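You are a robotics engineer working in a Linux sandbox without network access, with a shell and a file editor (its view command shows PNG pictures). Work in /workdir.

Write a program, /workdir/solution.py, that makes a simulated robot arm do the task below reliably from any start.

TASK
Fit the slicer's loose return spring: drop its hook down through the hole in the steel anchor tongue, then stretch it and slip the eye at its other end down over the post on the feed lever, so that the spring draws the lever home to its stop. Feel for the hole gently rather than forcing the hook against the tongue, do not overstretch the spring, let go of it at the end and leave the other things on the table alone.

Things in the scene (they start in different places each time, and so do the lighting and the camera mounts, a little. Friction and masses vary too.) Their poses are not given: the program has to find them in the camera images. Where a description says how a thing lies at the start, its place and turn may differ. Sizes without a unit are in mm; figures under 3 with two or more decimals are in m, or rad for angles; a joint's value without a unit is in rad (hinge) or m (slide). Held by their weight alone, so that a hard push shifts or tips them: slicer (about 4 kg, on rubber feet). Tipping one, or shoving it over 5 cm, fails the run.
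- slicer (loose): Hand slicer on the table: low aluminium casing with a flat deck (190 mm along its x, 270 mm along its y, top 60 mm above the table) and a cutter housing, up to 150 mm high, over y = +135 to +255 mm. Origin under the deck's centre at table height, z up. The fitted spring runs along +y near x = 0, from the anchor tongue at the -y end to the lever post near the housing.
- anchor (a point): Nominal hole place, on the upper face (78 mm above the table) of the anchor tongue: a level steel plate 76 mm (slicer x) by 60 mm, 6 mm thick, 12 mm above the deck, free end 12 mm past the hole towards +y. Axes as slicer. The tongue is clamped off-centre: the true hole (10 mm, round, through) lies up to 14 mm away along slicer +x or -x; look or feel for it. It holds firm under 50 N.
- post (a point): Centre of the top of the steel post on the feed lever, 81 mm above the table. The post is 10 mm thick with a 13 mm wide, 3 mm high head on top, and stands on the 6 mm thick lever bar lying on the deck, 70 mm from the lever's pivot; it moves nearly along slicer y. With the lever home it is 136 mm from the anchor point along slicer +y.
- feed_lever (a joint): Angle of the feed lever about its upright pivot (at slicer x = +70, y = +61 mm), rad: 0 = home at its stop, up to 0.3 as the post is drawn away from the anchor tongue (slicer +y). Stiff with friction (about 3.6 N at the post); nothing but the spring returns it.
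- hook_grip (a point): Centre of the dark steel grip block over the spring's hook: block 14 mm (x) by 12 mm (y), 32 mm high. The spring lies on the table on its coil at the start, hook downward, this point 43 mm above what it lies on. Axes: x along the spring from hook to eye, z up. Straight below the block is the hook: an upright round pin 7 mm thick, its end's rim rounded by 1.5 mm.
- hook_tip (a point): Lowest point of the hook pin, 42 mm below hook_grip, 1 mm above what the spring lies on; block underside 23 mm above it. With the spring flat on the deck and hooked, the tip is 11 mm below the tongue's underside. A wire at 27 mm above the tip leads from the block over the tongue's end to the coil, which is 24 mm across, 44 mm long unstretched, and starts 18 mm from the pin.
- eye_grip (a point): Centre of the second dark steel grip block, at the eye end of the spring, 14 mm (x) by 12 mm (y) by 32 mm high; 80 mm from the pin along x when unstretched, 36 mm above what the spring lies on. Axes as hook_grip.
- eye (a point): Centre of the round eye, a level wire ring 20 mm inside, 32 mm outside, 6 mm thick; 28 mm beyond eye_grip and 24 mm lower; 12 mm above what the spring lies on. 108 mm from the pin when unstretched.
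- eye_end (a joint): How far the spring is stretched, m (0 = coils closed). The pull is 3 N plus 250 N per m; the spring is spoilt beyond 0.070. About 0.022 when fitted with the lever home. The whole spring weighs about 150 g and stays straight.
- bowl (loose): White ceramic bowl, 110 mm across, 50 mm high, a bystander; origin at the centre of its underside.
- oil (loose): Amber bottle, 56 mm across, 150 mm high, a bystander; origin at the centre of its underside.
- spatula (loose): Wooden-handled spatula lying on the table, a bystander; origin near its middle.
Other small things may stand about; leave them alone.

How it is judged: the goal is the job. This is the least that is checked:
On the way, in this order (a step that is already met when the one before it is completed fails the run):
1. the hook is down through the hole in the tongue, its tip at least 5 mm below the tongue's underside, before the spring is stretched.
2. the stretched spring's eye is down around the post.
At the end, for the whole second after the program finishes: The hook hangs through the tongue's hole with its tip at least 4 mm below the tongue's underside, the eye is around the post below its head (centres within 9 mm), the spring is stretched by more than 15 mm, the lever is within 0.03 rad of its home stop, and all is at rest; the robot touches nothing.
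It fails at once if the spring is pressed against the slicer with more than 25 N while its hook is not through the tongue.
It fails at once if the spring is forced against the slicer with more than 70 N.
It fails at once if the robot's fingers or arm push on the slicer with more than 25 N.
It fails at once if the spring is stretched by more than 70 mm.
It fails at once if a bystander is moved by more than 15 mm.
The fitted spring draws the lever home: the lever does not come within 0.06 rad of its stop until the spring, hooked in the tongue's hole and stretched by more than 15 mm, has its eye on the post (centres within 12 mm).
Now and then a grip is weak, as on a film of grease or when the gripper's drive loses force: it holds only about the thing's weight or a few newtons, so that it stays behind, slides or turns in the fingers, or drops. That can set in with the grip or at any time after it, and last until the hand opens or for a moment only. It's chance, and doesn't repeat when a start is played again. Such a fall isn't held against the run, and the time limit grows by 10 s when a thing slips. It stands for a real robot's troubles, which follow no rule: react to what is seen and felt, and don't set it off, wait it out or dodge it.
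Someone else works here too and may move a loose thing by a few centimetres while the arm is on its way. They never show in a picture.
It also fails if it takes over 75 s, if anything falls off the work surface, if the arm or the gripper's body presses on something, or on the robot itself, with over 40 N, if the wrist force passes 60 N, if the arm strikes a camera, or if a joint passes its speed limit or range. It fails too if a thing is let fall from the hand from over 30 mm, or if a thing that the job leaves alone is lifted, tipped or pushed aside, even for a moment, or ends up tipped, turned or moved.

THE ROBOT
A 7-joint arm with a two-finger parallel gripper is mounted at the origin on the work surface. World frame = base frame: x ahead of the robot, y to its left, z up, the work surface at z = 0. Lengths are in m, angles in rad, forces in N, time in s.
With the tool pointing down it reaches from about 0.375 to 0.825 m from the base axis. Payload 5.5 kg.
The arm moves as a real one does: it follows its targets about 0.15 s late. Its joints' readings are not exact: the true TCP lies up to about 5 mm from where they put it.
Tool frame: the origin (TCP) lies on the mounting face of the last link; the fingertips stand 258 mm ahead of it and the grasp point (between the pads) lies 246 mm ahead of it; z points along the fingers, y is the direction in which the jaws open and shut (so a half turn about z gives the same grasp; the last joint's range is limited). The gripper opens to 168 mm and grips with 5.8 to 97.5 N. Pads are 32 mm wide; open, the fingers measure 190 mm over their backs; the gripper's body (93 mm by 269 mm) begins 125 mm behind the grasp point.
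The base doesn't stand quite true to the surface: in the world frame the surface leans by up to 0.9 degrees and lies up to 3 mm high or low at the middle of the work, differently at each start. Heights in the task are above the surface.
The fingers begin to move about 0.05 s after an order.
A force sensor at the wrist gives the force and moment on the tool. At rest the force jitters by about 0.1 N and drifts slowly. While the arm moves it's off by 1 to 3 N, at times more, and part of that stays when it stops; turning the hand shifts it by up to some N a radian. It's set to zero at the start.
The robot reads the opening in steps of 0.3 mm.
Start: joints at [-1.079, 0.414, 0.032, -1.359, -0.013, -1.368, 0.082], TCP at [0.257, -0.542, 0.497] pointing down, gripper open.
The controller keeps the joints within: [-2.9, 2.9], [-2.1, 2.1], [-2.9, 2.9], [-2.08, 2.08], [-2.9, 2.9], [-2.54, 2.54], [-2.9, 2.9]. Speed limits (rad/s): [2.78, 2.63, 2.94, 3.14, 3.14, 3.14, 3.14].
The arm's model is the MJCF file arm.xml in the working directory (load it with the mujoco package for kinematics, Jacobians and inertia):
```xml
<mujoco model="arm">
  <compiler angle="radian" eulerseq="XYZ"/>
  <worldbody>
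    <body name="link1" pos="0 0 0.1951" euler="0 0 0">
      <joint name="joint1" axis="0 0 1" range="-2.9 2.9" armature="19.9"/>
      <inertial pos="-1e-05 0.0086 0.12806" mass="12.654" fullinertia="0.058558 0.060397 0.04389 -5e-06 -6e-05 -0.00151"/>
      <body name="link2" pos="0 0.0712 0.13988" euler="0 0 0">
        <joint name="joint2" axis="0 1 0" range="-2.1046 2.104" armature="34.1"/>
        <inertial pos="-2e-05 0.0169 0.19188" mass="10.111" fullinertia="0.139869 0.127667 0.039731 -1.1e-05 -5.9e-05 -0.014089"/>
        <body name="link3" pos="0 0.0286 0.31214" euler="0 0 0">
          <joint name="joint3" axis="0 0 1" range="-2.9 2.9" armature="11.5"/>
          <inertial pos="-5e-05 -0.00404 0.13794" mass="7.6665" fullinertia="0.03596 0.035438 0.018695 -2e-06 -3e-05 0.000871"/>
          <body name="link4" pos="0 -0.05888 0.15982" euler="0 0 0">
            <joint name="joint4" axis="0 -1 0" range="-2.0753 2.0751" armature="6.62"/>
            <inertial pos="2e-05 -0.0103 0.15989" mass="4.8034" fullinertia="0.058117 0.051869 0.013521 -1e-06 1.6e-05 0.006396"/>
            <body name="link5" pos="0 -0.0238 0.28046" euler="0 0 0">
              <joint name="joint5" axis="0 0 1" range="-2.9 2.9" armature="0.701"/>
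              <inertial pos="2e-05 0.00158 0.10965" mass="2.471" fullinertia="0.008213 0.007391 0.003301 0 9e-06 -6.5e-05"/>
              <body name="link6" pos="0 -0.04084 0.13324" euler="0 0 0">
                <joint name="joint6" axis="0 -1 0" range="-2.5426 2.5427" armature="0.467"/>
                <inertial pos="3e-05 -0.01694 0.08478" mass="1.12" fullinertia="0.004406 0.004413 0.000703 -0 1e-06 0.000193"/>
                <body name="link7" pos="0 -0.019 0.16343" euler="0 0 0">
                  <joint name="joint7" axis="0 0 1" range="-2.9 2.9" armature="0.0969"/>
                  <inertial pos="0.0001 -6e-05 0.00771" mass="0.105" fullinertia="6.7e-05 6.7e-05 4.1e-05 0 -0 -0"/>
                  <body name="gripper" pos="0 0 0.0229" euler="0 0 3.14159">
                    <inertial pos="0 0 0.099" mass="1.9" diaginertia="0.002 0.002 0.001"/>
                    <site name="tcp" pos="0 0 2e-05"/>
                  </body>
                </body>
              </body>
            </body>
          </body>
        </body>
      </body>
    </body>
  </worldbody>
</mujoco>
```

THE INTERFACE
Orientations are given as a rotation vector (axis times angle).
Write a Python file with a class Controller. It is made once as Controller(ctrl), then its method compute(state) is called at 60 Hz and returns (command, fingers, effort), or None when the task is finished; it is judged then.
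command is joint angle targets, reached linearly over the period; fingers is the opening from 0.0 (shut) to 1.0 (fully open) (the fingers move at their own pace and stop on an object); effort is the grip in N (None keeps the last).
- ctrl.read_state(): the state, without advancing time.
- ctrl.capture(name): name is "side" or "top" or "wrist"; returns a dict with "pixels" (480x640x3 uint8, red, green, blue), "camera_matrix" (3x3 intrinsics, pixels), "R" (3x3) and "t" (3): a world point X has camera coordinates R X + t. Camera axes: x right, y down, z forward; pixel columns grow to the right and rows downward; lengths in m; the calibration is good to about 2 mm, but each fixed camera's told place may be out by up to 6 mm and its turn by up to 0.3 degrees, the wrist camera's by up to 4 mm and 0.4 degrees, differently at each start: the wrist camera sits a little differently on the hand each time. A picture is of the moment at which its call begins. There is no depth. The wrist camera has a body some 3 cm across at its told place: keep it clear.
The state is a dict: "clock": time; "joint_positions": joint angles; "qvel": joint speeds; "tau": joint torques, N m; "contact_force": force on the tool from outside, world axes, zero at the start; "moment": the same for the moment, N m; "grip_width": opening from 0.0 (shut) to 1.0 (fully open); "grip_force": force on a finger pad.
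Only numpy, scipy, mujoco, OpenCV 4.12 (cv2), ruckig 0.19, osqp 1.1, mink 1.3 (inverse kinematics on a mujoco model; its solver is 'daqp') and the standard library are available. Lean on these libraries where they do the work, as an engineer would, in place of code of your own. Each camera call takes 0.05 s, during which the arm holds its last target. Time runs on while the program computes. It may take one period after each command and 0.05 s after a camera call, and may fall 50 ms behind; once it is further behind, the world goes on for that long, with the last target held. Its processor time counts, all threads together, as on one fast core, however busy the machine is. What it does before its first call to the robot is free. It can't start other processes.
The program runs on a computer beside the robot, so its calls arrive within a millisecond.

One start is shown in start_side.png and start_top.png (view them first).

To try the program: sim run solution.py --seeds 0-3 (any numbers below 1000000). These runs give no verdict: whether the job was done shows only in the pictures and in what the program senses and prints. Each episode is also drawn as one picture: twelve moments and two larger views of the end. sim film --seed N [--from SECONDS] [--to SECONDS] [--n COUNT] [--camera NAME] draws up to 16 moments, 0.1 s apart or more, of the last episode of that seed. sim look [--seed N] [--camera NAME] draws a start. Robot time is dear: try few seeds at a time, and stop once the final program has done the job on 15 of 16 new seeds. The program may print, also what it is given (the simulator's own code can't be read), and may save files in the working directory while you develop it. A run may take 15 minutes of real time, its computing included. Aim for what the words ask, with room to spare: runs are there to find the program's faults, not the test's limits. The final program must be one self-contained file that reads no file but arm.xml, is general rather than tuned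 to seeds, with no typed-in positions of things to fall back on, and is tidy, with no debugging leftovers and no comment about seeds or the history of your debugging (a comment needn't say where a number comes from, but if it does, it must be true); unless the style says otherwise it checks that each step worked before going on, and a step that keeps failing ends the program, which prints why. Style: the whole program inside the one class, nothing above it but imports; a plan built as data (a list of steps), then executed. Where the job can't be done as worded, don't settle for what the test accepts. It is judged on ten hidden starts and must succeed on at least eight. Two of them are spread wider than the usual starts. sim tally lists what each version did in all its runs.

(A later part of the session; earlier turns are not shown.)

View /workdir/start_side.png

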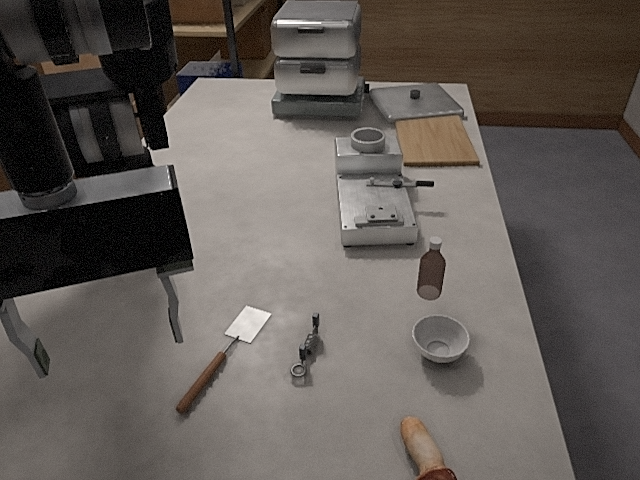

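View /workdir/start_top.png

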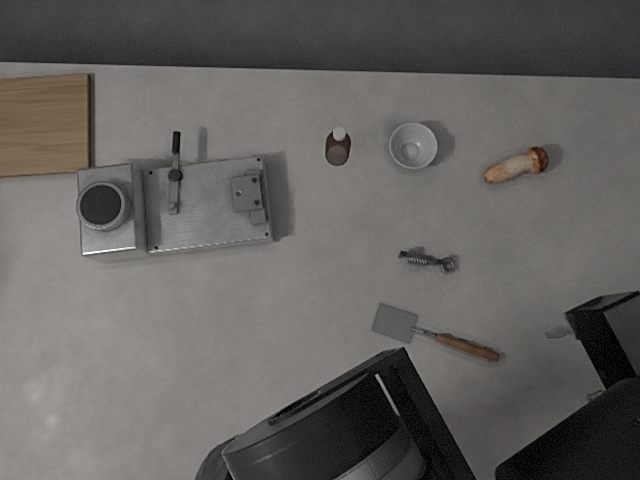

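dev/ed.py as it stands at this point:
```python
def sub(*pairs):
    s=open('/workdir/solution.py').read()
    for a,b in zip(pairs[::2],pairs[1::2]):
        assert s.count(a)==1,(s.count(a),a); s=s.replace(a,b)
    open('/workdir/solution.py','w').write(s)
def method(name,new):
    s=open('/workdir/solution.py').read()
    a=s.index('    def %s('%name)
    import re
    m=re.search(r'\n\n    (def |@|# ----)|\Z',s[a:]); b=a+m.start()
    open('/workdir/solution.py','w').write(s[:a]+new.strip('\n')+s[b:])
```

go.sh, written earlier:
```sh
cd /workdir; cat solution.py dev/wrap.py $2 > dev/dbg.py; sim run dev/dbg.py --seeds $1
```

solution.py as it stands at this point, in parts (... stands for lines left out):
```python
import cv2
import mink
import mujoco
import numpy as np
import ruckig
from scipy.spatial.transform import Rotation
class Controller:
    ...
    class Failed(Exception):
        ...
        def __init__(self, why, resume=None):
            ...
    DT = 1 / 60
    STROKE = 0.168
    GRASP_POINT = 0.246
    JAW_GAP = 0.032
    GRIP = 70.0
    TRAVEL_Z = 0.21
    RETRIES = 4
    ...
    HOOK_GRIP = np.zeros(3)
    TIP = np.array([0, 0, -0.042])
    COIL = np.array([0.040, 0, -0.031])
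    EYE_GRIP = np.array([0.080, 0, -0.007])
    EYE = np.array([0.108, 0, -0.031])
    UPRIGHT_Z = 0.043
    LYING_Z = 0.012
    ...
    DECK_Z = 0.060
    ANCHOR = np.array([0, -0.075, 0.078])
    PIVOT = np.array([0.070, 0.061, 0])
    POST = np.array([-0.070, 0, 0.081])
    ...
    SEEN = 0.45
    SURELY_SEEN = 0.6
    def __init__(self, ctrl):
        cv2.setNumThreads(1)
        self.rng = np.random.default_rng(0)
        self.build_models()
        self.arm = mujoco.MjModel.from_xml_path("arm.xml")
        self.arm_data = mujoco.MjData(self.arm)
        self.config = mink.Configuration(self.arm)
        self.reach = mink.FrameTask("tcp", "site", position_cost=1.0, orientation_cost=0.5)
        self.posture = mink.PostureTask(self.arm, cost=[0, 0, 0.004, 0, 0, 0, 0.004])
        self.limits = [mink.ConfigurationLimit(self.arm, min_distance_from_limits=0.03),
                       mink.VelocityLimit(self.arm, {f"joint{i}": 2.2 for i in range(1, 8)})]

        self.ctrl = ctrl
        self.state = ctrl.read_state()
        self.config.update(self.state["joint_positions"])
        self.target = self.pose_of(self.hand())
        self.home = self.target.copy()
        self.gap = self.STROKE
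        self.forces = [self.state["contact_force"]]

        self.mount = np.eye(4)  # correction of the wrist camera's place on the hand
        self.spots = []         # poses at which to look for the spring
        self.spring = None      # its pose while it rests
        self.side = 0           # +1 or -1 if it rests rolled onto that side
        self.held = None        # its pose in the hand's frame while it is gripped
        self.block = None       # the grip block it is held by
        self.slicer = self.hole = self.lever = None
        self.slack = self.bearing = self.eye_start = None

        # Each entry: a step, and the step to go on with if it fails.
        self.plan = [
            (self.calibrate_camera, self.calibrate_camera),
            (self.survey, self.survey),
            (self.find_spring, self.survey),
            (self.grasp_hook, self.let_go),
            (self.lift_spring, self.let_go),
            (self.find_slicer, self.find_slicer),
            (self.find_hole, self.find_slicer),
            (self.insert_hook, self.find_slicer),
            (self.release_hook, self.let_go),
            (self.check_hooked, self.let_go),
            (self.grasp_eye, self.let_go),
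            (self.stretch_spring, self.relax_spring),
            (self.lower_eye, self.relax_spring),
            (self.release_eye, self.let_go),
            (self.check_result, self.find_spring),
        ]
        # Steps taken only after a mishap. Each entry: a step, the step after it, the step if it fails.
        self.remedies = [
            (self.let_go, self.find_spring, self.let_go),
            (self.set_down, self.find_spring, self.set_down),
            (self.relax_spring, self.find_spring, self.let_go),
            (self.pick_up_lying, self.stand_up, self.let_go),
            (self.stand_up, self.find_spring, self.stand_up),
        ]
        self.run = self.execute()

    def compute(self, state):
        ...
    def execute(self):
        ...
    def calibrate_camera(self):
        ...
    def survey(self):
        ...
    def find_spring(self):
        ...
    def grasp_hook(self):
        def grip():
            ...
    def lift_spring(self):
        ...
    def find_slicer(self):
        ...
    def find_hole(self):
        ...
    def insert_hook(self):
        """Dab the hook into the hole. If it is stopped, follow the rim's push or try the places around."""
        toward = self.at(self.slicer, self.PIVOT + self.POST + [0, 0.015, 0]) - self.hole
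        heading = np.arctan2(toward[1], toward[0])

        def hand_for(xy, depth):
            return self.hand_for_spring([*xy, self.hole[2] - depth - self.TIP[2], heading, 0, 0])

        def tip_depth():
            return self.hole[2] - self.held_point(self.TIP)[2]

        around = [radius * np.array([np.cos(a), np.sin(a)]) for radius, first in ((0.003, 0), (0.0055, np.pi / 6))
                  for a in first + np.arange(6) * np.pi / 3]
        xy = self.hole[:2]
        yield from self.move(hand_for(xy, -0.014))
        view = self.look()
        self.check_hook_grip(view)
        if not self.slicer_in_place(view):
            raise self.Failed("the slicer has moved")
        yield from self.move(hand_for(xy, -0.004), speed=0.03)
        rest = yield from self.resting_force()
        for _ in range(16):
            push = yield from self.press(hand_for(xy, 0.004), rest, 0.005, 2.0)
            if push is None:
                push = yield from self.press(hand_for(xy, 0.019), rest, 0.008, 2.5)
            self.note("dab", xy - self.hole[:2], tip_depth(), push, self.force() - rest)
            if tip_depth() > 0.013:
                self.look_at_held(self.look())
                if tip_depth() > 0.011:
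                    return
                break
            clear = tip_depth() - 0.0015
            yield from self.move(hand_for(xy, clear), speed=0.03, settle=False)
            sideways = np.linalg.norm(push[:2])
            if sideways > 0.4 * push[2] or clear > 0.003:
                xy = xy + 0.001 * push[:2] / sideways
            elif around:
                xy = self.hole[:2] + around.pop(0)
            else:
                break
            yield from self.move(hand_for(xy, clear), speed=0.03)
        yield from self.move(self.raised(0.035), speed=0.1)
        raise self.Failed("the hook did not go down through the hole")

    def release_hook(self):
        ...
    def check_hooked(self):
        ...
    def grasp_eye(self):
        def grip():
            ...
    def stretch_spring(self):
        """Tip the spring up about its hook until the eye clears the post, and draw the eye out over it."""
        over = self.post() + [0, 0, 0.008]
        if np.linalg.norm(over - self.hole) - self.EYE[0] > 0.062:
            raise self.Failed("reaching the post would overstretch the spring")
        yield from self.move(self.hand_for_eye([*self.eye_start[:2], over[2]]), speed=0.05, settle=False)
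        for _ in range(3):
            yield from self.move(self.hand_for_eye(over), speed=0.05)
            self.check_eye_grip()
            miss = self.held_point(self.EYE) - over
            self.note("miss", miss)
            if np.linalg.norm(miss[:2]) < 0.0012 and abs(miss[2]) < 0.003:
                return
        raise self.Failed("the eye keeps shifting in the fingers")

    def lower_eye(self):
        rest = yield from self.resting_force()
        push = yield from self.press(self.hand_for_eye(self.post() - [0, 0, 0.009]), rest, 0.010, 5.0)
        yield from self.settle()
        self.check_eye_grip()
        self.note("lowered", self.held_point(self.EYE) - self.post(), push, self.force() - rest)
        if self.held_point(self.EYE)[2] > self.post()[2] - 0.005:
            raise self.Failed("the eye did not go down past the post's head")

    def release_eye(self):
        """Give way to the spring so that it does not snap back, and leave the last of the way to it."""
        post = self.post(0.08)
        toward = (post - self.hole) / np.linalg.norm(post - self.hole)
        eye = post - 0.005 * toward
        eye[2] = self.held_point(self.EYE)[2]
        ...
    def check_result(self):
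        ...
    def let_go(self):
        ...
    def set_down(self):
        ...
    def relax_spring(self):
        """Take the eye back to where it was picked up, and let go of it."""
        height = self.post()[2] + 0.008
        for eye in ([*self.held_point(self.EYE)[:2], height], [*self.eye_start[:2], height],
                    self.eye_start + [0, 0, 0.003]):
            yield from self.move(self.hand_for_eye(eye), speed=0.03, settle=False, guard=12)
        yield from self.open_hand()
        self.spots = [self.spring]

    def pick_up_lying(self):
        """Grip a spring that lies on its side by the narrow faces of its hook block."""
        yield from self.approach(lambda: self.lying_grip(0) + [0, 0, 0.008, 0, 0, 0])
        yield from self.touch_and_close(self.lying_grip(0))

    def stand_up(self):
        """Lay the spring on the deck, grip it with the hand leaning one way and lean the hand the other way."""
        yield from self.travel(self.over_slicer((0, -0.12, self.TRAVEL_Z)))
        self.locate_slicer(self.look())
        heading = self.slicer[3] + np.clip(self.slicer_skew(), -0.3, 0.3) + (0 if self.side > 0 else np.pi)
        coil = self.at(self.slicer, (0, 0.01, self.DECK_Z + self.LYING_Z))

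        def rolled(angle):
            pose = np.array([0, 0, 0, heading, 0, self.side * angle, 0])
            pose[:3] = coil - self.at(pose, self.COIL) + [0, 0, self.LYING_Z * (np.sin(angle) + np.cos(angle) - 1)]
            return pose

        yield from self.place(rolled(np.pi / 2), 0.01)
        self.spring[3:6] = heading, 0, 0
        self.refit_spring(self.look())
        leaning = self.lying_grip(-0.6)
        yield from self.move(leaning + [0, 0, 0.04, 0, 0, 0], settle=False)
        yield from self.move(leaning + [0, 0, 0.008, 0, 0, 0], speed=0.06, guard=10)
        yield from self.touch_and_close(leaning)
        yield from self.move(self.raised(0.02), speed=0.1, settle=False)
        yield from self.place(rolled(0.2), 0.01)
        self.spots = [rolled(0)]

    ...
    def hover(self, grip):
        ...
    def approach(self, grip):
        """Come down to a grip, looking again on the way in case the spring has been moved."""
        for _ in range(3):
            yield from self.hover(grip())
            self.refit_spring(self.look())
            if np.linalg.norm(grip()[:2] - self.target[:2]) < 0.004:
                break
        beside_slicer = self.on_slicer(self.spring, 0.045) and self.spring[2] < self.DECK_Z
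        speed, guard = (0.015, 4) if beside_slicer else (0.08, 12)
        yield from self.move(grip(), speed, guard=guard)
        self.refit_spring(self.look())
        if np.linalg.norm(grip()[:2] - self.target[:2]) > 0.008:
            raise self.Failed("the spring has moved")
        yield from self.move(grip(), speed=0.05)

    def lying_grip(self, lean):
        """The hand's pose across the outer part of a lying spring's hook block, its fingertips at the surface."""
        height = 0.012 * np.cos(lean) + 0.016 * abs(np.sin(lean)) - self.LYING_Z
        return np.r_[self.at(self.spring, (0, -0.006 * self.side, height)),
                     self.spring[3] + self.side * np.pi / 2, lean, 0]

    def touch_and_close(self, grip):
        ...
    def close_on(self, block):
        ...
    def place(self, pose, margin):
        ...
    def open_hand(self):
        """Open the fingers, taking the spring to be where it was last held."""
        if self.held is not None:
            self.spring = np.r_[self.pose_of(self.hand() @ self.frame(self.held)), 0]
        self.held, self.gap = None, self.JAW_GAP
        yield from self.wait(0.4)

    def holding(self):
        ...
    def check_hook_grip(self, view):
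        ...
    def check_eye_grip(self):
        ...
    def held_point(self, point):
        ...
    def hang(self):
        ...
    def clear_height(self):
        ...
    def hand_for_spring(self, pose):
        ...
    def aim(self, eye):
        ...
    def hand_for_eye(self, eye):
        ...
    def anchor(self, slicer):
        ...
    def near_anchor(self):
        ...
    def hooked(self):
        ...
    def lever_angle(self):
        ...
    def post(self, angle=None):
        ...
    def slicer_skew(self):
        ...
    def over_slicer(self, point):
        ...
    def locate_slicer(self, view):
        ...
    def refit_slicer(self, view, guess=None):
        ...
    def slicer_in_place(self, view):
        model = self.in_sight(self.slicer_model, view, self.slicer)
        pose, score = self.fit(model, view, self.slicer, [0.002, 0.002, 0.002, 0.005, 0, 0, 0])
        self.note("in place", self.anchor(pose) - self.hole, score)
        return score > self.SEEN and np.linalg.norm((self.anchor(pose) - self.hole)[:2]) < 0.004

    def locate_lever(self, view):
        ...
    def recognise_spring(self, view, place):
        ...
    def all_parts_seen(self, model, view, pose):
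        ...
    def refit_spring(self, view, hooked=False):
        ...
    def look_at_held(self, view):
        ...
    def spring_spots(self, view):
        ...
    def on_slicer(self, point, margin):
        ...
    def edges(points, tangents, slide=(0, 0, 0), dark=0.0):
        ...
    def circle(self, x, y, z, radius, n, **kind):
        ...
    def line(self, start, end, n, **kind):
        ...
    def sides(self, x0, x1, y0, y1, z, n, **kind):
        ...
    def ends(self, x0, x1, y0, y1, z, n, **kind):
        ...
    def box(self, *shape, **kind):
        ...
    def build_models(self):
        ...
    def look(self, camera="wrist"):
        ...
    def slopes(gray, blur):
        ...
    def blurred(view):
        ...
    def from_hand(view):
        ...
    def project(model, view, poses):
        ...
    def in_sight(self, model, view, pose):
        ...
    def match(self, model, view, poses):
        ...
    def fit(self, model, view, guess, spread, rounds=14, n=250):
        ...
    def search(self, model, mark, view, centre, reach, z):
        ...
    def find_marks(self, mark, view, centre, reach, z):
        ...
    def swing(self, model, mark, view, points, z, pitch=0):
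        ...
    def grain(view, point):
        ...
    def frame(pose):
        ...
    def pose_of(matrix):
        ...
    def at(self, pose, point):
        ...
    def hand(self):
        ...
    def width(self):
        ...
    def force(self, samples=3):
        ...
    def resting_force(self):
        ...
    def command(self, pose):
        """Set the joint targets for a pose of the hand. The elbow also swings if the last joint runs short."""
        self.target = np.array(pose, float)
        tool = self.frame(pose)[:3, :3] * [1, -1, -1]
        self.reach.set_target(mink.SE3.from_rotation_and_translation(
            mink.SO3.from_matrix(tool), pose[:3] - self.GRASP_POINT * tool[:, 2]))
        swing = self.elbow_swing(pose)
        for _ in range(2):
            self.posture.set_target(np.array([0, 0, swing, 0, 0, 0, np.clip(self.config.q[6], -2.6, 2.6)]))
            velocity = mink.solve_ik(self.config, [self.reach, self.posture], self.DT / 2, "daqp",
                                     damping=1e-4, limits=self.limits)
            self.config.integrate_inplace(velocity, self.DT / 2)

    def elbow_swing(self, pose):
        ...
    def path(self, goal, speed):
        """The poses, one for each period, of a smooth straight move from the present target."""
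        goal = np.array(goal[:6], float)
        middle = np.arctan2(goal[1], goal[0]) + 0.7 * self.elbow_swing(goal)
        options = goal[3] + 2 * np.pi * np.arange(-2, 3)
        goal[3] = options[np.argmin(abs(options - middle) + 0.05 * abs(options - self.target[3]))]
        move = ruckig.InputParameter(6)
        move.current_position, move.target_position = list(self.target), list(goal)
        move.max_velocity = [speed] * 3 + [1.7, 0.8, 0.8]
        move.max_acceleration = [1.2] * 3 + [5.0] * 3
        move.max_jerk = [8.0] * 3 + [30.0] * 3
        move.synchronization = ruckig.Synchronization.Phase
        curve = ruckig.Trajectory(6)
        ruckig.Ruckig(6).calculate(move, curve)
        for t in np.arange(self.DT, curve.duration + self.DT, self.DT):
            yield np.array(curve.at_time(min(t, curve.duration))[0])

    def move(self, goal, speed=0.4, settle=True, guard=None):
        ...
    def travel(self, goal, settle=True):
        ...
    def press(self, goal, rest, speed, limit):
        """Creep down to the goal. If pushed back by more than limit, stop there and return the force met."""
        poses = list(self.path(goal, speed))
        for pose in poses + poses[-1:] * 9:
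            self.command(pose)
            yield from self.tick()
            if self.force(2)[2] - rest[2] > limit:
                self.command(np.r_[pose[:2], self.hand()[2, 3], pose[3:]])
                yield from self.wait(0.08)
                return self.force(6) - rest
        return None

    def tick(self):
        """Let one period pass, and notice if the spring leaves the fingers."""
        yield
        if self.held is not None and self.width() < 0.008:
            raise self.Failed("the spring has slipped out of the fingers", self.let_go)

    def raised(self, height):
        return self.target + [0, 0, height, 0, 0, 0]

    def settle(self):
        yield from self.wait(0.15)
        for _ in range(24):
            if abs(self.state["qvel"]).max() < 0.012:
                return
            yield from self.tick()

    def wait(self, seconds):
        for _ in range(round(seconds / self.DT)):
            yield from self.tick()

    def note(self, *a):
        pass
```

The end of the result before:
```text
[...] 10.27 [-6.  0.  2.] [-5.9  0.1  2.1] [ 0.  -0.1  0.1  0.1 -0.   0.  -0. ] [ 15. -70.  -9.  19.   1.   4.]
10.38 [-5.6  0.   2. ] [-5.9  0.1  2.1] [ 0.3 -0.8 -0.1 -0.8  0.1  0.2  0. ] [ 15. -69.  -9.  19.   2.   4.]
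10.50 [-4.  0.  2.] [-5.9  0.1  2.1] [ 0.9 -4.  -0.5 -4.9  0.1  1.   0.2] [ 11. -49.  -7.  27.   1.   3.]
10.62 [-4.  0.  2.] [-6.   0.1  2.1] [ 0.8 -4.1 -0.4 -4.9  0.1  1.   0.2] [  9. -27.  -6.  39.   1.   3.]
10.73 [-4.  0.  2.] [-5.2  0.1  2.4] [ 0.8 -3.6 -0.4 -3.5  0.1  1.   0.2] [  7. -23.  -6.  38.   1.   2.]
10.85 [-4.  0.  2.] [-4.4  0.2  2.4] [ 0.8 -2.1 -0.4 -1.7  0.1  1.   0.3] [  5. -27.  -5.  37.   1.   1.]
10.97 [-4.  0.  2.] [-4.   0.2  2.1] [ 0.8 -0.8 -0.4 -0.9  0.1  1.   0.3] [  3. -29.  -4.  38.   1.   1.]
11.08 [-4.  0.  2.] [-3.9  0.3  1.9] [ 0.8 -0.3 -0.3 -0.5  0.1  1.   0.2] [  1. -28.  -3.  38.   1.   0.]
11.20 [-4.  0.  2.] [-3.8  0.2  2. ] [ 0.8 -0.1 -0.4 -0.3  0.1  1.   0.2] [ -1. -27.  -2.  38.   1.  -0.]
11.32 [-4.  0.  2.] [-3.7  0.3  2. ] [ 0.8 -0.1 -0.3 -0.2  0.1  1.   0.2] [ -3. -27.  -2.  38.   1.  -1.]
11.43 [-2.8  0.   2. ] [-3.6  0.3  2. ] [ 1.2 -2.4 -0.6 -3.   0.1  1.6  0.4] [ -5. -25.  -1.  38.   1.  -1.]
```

```bash
cd /workdir; python - <<'E'
import sys; sys.path.insert(0,'dev')
from ed import *
method('settle','''
    def settle(self):
        """Wait until the hand is still and on its target, or as near as joint friction lets it come."""
        yield from self.wait(0.15)
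        for _ in range(30):
            if abs(self.state["qvel"]).max() < 0.015 and np.linalg.norm(self.hand()[:3, 3] - self.target[:3]) < 0.0008:
                return
            yield from self.tick()
''')
sub("    def tick(self):",'''    def lift_off(self, height):
        """Rise by a little. The joints stick on reversal, so the target climbs until the hand has followed."""
        start = self.hand()[2, 3]
        while self.hand()[2, 3] < start + height and self.target[2] < start + height + 0.010:
            self.command(self.raised(0.0004))
            yield from self.tick()
        self.command(self.raised(min(start + height + 0.001 - self.target[2], 0)))

    def tick(self):''',
"""            clear = tip_depth() - 0.0015
            yield from self.move(hand_for(xy, clear), speed=0.03, settle=False)
            sideways = np.linalg.norm(push[:2])
            if sideways > 0.4 * push[2] or clear > 0.003:
                xy = xy + 0.001 * push[:2] / sideways
""","""            sideways, entered = np.linalg.norm(push[:2]), tip_depth() > 0.0045
            clear = tip_depth() - 0.002
            yield from self.lift_off(0.001)
            if sideways > 0.4 * push[2] or entered:
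                xy = xy + 0.0012 * push[:2] / sideways
""",
"[speed] * 3 + [1.7, 0.8, 0.8]","[speed] * 3 + [1.7, 1.0, 1.0]",
"""        yield from self.approach(lambda: self.lying_grip(0) + [0, 0, 0.008, 0, 0, 0])
        yield from self.touch_and_close(self.lying_grip(0))
""","""        yield from self.approach(lambda: self.lying_grip(0) + [0, 0, 0.004, 0, 0, 0])
        yield from self.close_on_lying(self.lying_grip(0))
""",
"""        yield from self.move(leaning + [0, 0, 0.008, 0, 0, 0], speed=0.06, guard=10)
        yield from self.touch_and_close(leaning)
""","""        yield from self.move(leaning + [0, 0, 0.004, 0, 0, 0], speed=0.06, guard=10)
        yield from self.close_on_lying(leaning)
""",
"its fingertips at the surface.","the fingertips just off the surface.",
"0.016 * abs(np.sin(lean)) - self.LYING_Z","0.016 * abs(np.sin(lean)) + 0.0045 - self.LYING_Z",
"self.place(rolled(np.pi / 2), 0.01)","self.place(rolled(np.pi / 2), 0.008)","self.place(rolled(0.2), 0.01)","self.place(rolled(0.2), 0.008)",
"self.slack = self.bearing = self.eye_start = None","self.slack = self.bearing = self.eye_start = self.sag = None",
"""        for _ in range(3):
            yield from self.move(self.hand_for_eye(over), speed=0.05)
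            self.check_eye_grip()
            miss = self.held_point(self.EYE) - over
            self.note("miss", miss)
            if np.linalg.norm(miss[:2]) < 0.0012 and abs(miss[2]) < 0.003:
                return
        raise self.Failed("the eye keeps shifting in the fingers")
""","""        self.sag = np.zeros(3)
        for tolerance in (0.0012, 0.0015, 0.002, 0.0025):
            yield from self.move(self.hand_for_eye(over - self.sag), speed=0.05)
            self.check_eye_grip()
            miss = self.held_point(self.EYE) - over
            self.note("miss", miss)
            if np.linalg.norm(miss[:2]) < tolerance and abs(miss[2]) < 0.0035:
                return
            self.sag[:2] = (self.hand()[:3, 3] - self.target[:3])[:2]
        raise self.Failed("the eye does not come to lie over the post")
""",
"self.hand_for_eye(self.post() - [0, 0, 0.009])","self.hand_for_eye(self.post() - self.sag - [0, 0, 0.009])")
method('touch_and_close','''
    def close_on_lying(self, grip):
        """Creep the last of the way down, in case the surface is higher than it looks, and close."""
        if (yield from self.press(grip, self.force(8), 0.004, 1.5)) is not None:
            yield from self.lift_off(0.001)
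        self.spring[5] += self.side * np.pi / 2
        yield from self.close_on(self.HOOK_GRIP)
''')
E
cat > dev/i2.py <<'E'
    def find_hole(s):
        yield from super().find_hole()
        if not hasattr(s,'once'):
            s.once=1; s.hole=s.hole+[0.003,-0.0035,0]
    def slicer_in_place(s,v): return True
E
(cat dev/inj.py; echo "    STEP='find_slicer'; DELAY=0.5; SOFT=0.6; OPEN=0.0") > dev/i3.py
F='  rest\|  parts\| slicer \[\| spring \[\| pads\|spots'
bash dev/go.sh 8 dev/i2.py | grep -v "$F";  bash dev/go.sh 9 dev/i3.py | grep -v "$F"
```

```text
seed 8: ran (83.73 s, 6.53 s of it while the program computed)
  peaks (forces smoothed over 0.04 s; joint_speed as a share of its limit): {'wrist_N': 15.75, 'joint_speed': 0.42}; upsets: ['spring was moved 16 mm at 4.6 s']
  printed:
    3.2 found [ 461.5 -271.2   41.5 1318.5   13.1    5.     0. ] 0.7296 0.0000
    10.7 held [-0.2 -0.   1.1 -0.3 -3.5  1.7  0. ] 1.0017
    12.7 held [-0.   0.1  1.7 -1.   2.   2.3  0. ] 1.0111
    13.9 held [  1.9  -0.2   0.7   3.6 233.6   2.8   0. ] 0.8061
    13.9 s, find_hole: the spring has turned or slid in the fingers
    22.9 found [ 464.8  142.3   99.  1920.5    9.4   23.5    0. ] 0.6824 0.0000
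    28.7 held [-0.4  0.   0.5  1.  -4.7  6.   0. ] 1.0561
    29.9 held [-0.3  0.2  0.7  0.  -3.9  5.8  0. ] 1.0395
    31.2 held [-0.1  0.5  0.7 -5.2  0.3 10.1  0. ] 0.9761
    31.2 tongue [497.5 183.7  -1.1 172.4   3.5  -0.2  10.4] 1.2881
    32.6 held [-0.2  0.2  1.1 -0.2  0.2  5.8  0. ] 0.9805
    34.9 dab [0. 0.] 0.0016 [-0.6 -0.   5.5] [-0.6 -0.   6.2]
    36.8 dab [3. 0.] 0.0016 [0.3 0.  9. ] [ 0.4  0.1 10.5]
    38.7 dab [1.5 2.6] 0.0019 [ 0.1  0.1 12.2] [ 0.2  0.2 15.2]
    40.3 dab [-1.5  2.6] 0.0022 [ 0.3 -0.3  5.2] [ 0.4 -0.3  6. ]
    41.9 dab [-3.  0.] 0.0019 [-0.2  0.   5. ] [-0.1  0.1  6.1]
    43.3 dab [-1.5 -2.6] 0.0006 [-0.2 -0.3  3. ] [-0.1 -0.3  3.2]
    44.9 dab [ 1.5 -2.6] 0.0007 [ 0.3 -0.4  4.9] [ 0.7 -0.3  5.7]
    46.9 dab [4.8 2.8] 0.0016 [0.5 0.1 9.3] [ 0.4  0.1 10.8]
    48.9 dab [0.  5.5] 0.0020 [-0.2 -0.3 12.4] [-0.2 -0.2 14.6]
    52.8 dab [-4.8  2.8] 0.0184 [ 0.1 -1.8 10.7] [ 0.  -1.9 12. ]
    52.8 held [-0.1 -0.1  1.2  4.5 -4.2  5.9  0. ] 0.6521
    54.4 tip [ -4.6   2.7 -19.1]
    54.4 s, check_hooked: the hook is not down in the hole
    58.4 held [ 0.1  0.   0.4  0.3 -1.6  5.8  0. ] 1.0140
    59.7 held [ 0.1  0.4  0.5 -3.8 -1.2  7.9  0. ] 1.0234
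    61.4 held [ 0.1  0.6  0.5 -6.  -1.7 10.3  0. ] 0.9806
    61.4 tongue [497.5 183.6  -1.3 172.4   4.1  -4.1  10.4] 1.3116
    62.9 held [ 0.1  0.6  0.4 -6.1 -2.  10.2  0. ] 0.9844
    67.8 dab [0. 0.] 0.0188 [ 0.  -0.7  5. ] [-0.  -0.8  5.3]
    67.8 held [ 0.1  0.3  0.5 -2.2 -6.3 10.3  0. ] 0.7000
    69.5 tip [ -0.2  -0.5 -18.9]
    70.7 lever [555.2 254.6  -1.8  16.6   4.1  -4.1   0. ] 0.9773 0.1558 [-0.8 -1.1  0. ]
    data/r_2152930.pkl
    75.1 held [-0.3  0.2 -1.3  4.7 16.2 12.8  0. ] 0.7304
    75.1 pull 13.1270 12.4036
    75.1 miss [-3.2 -1.6 -2.8]
    76.0 held [-0.5 -0.1 -0.9 10.9  0.  10.1  0. ] 0.7079
    76.0 pull 12.9701 12.5415
    76.0 miss [ 0.5 -0.3 -0.2]
    78.6 held [-0.9 -0.  -2.1  7.3  2.   6.9  0. ] 0.5862
    78.6 pull 12.5885 12.2446
    78.6 lowered [ 3.  -0.6 -8. ] - [-1.9 -0.3 -0.4]
    79.8 eased [ 1.1 -6.1 -5.6]
    82.0 lever [556.  254.6  -1.7 174.7   4.3  -4.4   0. ] 0.9319 -0.0054 [-0.1 -0.2  0. ]
    82.0 result [ 520.2  112.8  100.7 1813.4   14.7   25.5   21.3] 0.6476 [  1.1  -5.2 -11.8] -0.0054
    82.0 tip [ -2.1   0.6 -18.4]
    82.0 s: the spring is fitted and the lever is home.
    data/r_2154355.pkl
seed 8 drawn, picture: /workdir/pics/film_18_8.png
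1 run
seed 9: ran (35.19 s, 2.08 s of it while the program computed)
  peaks (forces smoothed over 0.04 s; joint_speed as a share of its limit): {'wrist_N': 13.86, 'joint_speed': 0.57}; upsets: ['spring was moved 22 mm at 3.4 s']
  printed:
    2.9 found [  622.2  -139.5    35.9 -2030.1   -18.7   -21.3     0. ] 0.7921 0.0000
    9.9 held [ -0.3   0.3   0.1  -1.3 -19.6 -11.2   0. ] 1.0342
    13.2 held [-0.3  0.2 -0.8  1.2 22.6 -3.   0. ] 1.0045
    14.4 held [-0.2  0.6 -0.4 -5.2 27.7  2.4  0. ] 0.9224
    14.4 tongue [458.1  45.1  -1.  166.3  -0.2  -7.2   6.7] 1.2974
    15.6 held [-0.1  0.6 -0.3 -5.9 28.3  5.1  0. ] 0.9266
    15.6 in place [-0.5 -0.5 -0.7] 0.9285
    20.5 dab [0. 0.] 0.0190 - [-0.1 -0.1 -0. ]
    20.5 held [-0.1  0.3  0.1 -2.9 30.3  4.2  0. ] 0.7469
    22.1 in place [-0.4 -0.9 -0.5] 1.0626
    22.1 tip [ -0.3  -0.  -18.8]
    23.2 lever [516.8 115.4  -1.4 -65.5  -0.2  -7.2   0. ] 1.0413 0.2318 [-0.3 -1.2  0. ]
    27.6 held [ 0.   0.2  0.3 -3.6  4.6 11.1  0. ] 0.6185
    27.6 pull 13.6519 13.7589
    27.6 miss [-0.8 -0.2 -0.8]
    30.0 held [-0.   0.3  0.8 -3.5 -5.   8.   0. ] 0.6345
    30.0 pull 13.2045 13.6257
    30.0 lowered [-0.6 -0.5 -6.7] - [ 0.2  0.2 -1.2]
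    31.4 eased [ 0.7 -5.4 -0.9]
    33.6 lever [516.9 116.3  -1.9 163.3   5.2  -4.    0. ] 1.0077 0.0009 [ 0.2 -0.1  0. ]
    33.6 result [ 476.6  -25.6  101.3 1786.9  -15.1    6.2   20.9] 0.7650 [ 0.5 -4.7 -7.3] 0.0009
    33.6 tip [ -2.2   2.4 -17.7]
    33.6 s: the spring is fitted and the lever is home.
    data/r_2160307.pkl
seed 9 drawn, picture: /workdir/pics/film_19_9.png
1 run
```

```bash
cd /workdir; python - <<'E'
import sys; sys.path.insert(0,'dev')
from ed import *
sub("""        around = [radius * np.array([np.cos(a), np.sin(a)]) for radius, first in ((0.003, 0), (0.0055, np.pi / 6))
                  for a in first + np.arange(6) * np.pi / 3]
""","""        around = [radius * np.array([np.cos(a), np.sin(a)]) for radius, n in ((0.0025, 6), (0.0047, 9))
                  for a in np.arange(n) * 2 * np.pi / n]
""","for _ in range(16):","for _ in range(20):",
"rest, 0.005, 2.0)","rest, 0.004, 1.5)","hand_for(xy, 0.019), rest, 0.008, 2.5","hand_for(xy, 0.018), rest, 0.007, 2.5",
"""                if tip_depth() > 0.011:
                    return
""","""                if tip_depth() > 0.011:
                    self.hole[:2] = xy
                    return
""","        xy = self.hole[:2]\n","        xy = self.hole[:2].copy()\n",
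"""        self.note("in place", self.anchor(pose) - self.hole, score)
        return score > self.SEEN and np.linalg.norm((self.anchor(pose) - self.hole)[:2]) < 0.004
""","""        self.note("in place", self.anchor(pose) - self.hole, score)
        return score > self.SEEN and np.linalg.norm((self.anchor(pose) - self.anchor(self.slicer))[:2]) < 0.004
""",
"self.command(np.r_[pose[:2], self.hand()[2, 3], pose[3:]])","self.command(np.r_[pose[:2], self.hand()[2, 3] + 0.001, pose[3:]])",
"self.slack = self.bearing = self.eye_start = self.sag = None","self.slack = self.bearing = self.eye_start = None",
"        self.gap = self.STROKE\n","        self.trim = np.zeros(3)\n        self.gap = self.STROKE\n",
"mink.SO3.from_matrix(tool), pose[:3] - self","mink.SO3.from_matrix(tool), pose[:3] + self.trim - self",
"""        self.held, self.gap = None, self.JAW_GAP
        yield from self.wait(0.4)
""","""        self.held, self.gap = None, self.JAW_GAP
        yield from self.wait(0.4)
        self.trim[:] = 0
""",
"    def lift_off(self, height):",'''    def kept_true(self, motion):
        """Run a hold or an upright move while trimming away the sideways error left by load and friction."""
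        for _ in motion:
            yield
            error = self.target[:2] - self.hand()[:2, 3]
            self.trim[:2] = np.clip(self.trim[:2] + 3 * self.DT * error, -0.004, 0.004)
            self.command(self.target)

    def lift_off(self, height):''',
"""        self.sag = np.zeros(3)
        for tolerance in (0.0012, 0.0015, 0.002, 0.0025):
            yield from self.move(self.hand_for_eye(over - self.sag), speed=0.05)
""","""        for tolerance in (0.0012, 0.0015, 0.002, 0.0025):
            yield from self.move(self.hand_for_eye(over), speed=0.05, settle=False)
            yield from self.wait(0.25)
            yield from self.kept_true(self.wait(0.6))
""","""            self.sag[:2] = (self.hand()[:3, 3] - self.target[:3])[:2]
""","",
"over = self.post() + [0, 0, 0.008]","over = self.post() + [0, 0, 0.009]","height = self.post()[2] + 0.008","height = self.post()[2] + 0.009",
"abs(miss[2]) < 0.0035","abs(miss[2]) < 0.0045")
method('lower_eye','''
    def lower_eye(self):
        around = self.hand_for_eye(self.post() - [0, 0, 0.009])
        yield from self.kept_true(self.press(around, self.force(10), 0.010, 5.0))
        yield from self.wait(0.2)
        self.check_eye_grip()
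        self.note("lowered", self.held_point(self.EYE) - self.post())
        if self.held_point(self.EYE)[2] > self.post()[2] - 0.004:
            raise self.Failed("the eye did not go down past the post's head")
''')
E
(cat dev/inj.py; echo "    STEP='find_slicer'; DELAY=0.5; SOFT=0.3; OPEN=0.07") > dev/i3.py
(cat dev/inj.py; echo "    STEP='stretch_spring'; DELAY=1.5; SOFT=0.3; OPEN=0.0") > dev/i4.py
cat > dev/F <<'E'
  rest\|  parts\| slicer \[\| spring \[\| pads\|spots\|tongue \[\|in place\| lever \[\|drawn\|^1 run
E
bash dev/go.sh 10 dev/i3.py | grep -v "$(cat dev/F)" &  sleep 3;  bash dev/go.sh 11 dev/i4.py | grep -v "$(cat dev/F)" > dev/o2; wait; cat dev/o2
```

```text
seed 10: ran (89.99 s, 9.07 s of it while the program computed)
  peaks (forces smoothed over 0.04 s; joint_speed as a share of its limit): {'wrist_N': 12.17, 'joint_speed': 0.81}
  printed:
    3.1 found [ 416.8 -245.6   40.6 1082.4   -9.1   13.6    0. ] 0.7558 0.0000
    8.0 held [-0.3 -0.2  1.  -0.2 -6.6 12.   0. ] 1.0594
    9.0 s, find_slicer: the spring has slipped out of the fingers
    10.6 found [  556.7  -129.1    10.8 -2175.7   -36.8    -4.4     0. ] 0.7050 -1.0000
    35.2 s, find_spring: the place is out of the arm's reach
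    41.8 found [ 584.1  115.8  104.9 3116.2 -116.5    1.9    0. ] 0.4300 0.0000
    44.1 found [ 577.3  113.5  116.6 3112.3  126.1   50.8    0. ] 0.5620 0.0000
    46.6 found - -1.0000 0.0000
    50.0 found - -1.0000 0.0000
    50.0 s, find_spring: the spring is not where it was expected
    56.6 found - -1.0000 0.0000
    59.1 found [ 577.4  115.   100.3 3123.9  -37.    -4.6    0. ] 0.7756 0.0000
    65.2 held [ -0.4   0.3  -0.4  -3.4 -24.2  -2.7   0. ] 1.0674
    67.4 held [ -0.5  -0.1  -0.    2.4 -19.    3.5   0. ] 1.0398
    68.9 held [ -0.5   0.2   0.1  -0.4 -18.3   7.7   0. ] 1.0219
    70.1 held [ -0.5  -0.    0.2   1.7 -17.7   5.6   0. ] 1.0031
    data/r_2175276.pkl
    75.5 dab [0. 0.] 0.0180 - [-0.3  0.  -0.1]
    75.5 held [ -0.5  -0.2   0.2   3.6 -18.    4.5   0. ] 0.7678
    77.3 tip [ -1.    0.2 -19.1]
    83.3 held [-0.   0.  -1.2 -8.8 -6.2 28.   0. ] 0.8882
    83.3 pull 11.8015 12.2104
    83.3 miss [ 0.1  0.3 -1.8]
    85.1 held [ -0.2   0.3  -1.7 -11.7  -7.8  25.2   0. ] 0.7590
    85.1 pull 11.6184 11.9667
    85.1 lowered [ -0.1  -0.3 -10.2]
    86.2 eased [ -3.6 -10.   -1.8]
    88.4 result [ 521.2   32.6  104.2 1361.2  -29.4   18.5   20.1] 0.7185 [-1.5 -5.  -6.3] 0.0016
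    88.4 tip [  2.1   2.9 -18.1]
    88.4 s: the spring is fitted and the lever is home.
    data/r_2177328.pkl
seed 11: stopped at 75.00 s: out of time (75.0 s, 13.3 s of it while the program computed)
  peaks (forces smoothed over 0.04 s; joint_speed as a share of its limit): {'wrist_N': 3.96, 'joint_speed': 0.62}
  printed:
    2.9 found [  415.8  -137.7    33.6 -2152.9   -28.6    -9.2     0. ] 0.8020 0.0000
    8.6 held [  0.    0.5  -0.4  -4.7 -14.9  -8.6   0. ] 1.0541
    11.9 held [ -0.1   1.3   0.2 -12.1  -6.8   7.2   0. ] 1.0453
    13.3 held [-0.1  0.5  0.2 -3.5 -4.7  1.4  0. ] 0.9908
    14.8 held [-0.1  0.3  0.3 -0.9 -4.4 -1.5  0. ] 0.9669
    20.2 dab [0. 0.] 0.0180 - [-0.1 -0.1 -0.1]
    20.2 held [-0.  -0.1 -0.1  5.2 -5.8  0.6  0. ] 0.6499
    21.6 tip [ -0.2  -0.1 -18.5]
    23.9 s, grasp_eye: the spring is not where it was expected
    26.4 found [ 555.8  -43.8   98.9 1210.    16.6   10.     0. ] 0.6050 0.0000
    29.1 tip [ -0.4   0.1 -19.5]
    31.5 s, grasp_eye: the spring is not where it was expected
    34.0 found - -1.0000 0.0000
    34.0 s, find_spring: the spring is not where it was expected
    40.6 found - -1.0000 0.0000
    43.0 found [ 555.7  -43.7   97.8 1208.5   11.    13.1    0. ] 0.6401 0.0000
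    45.3 tip [  1.2  -0.5 -19.3]
    47.9 s, grasp_eye: the spring is not where it was expected
    50.5 found - -1.0000 0.0000
    50.5 s, find_spring: the spring is not where it was expected
    56.9 found - -1.0000 0.0000
    59.3 found [ 555.8  -43.8   97.9 1210.6   12.8   11.8    0. ] 0.6248 0.0000
    61.7 tip [  1.6  -0.7 -19.3]
    64.3 s, grasp_eye: the spring is not where it was expected
    66.8 found [ 555.3  -42.4  114.6 1205.6   88.7    5.8    0. ] 0.5355 0.0000
    66.8 s, find_spring: the spring is not where it was expected
    data/r_2174772.pkl
    73.3 found - -1.0000 0.0000
```

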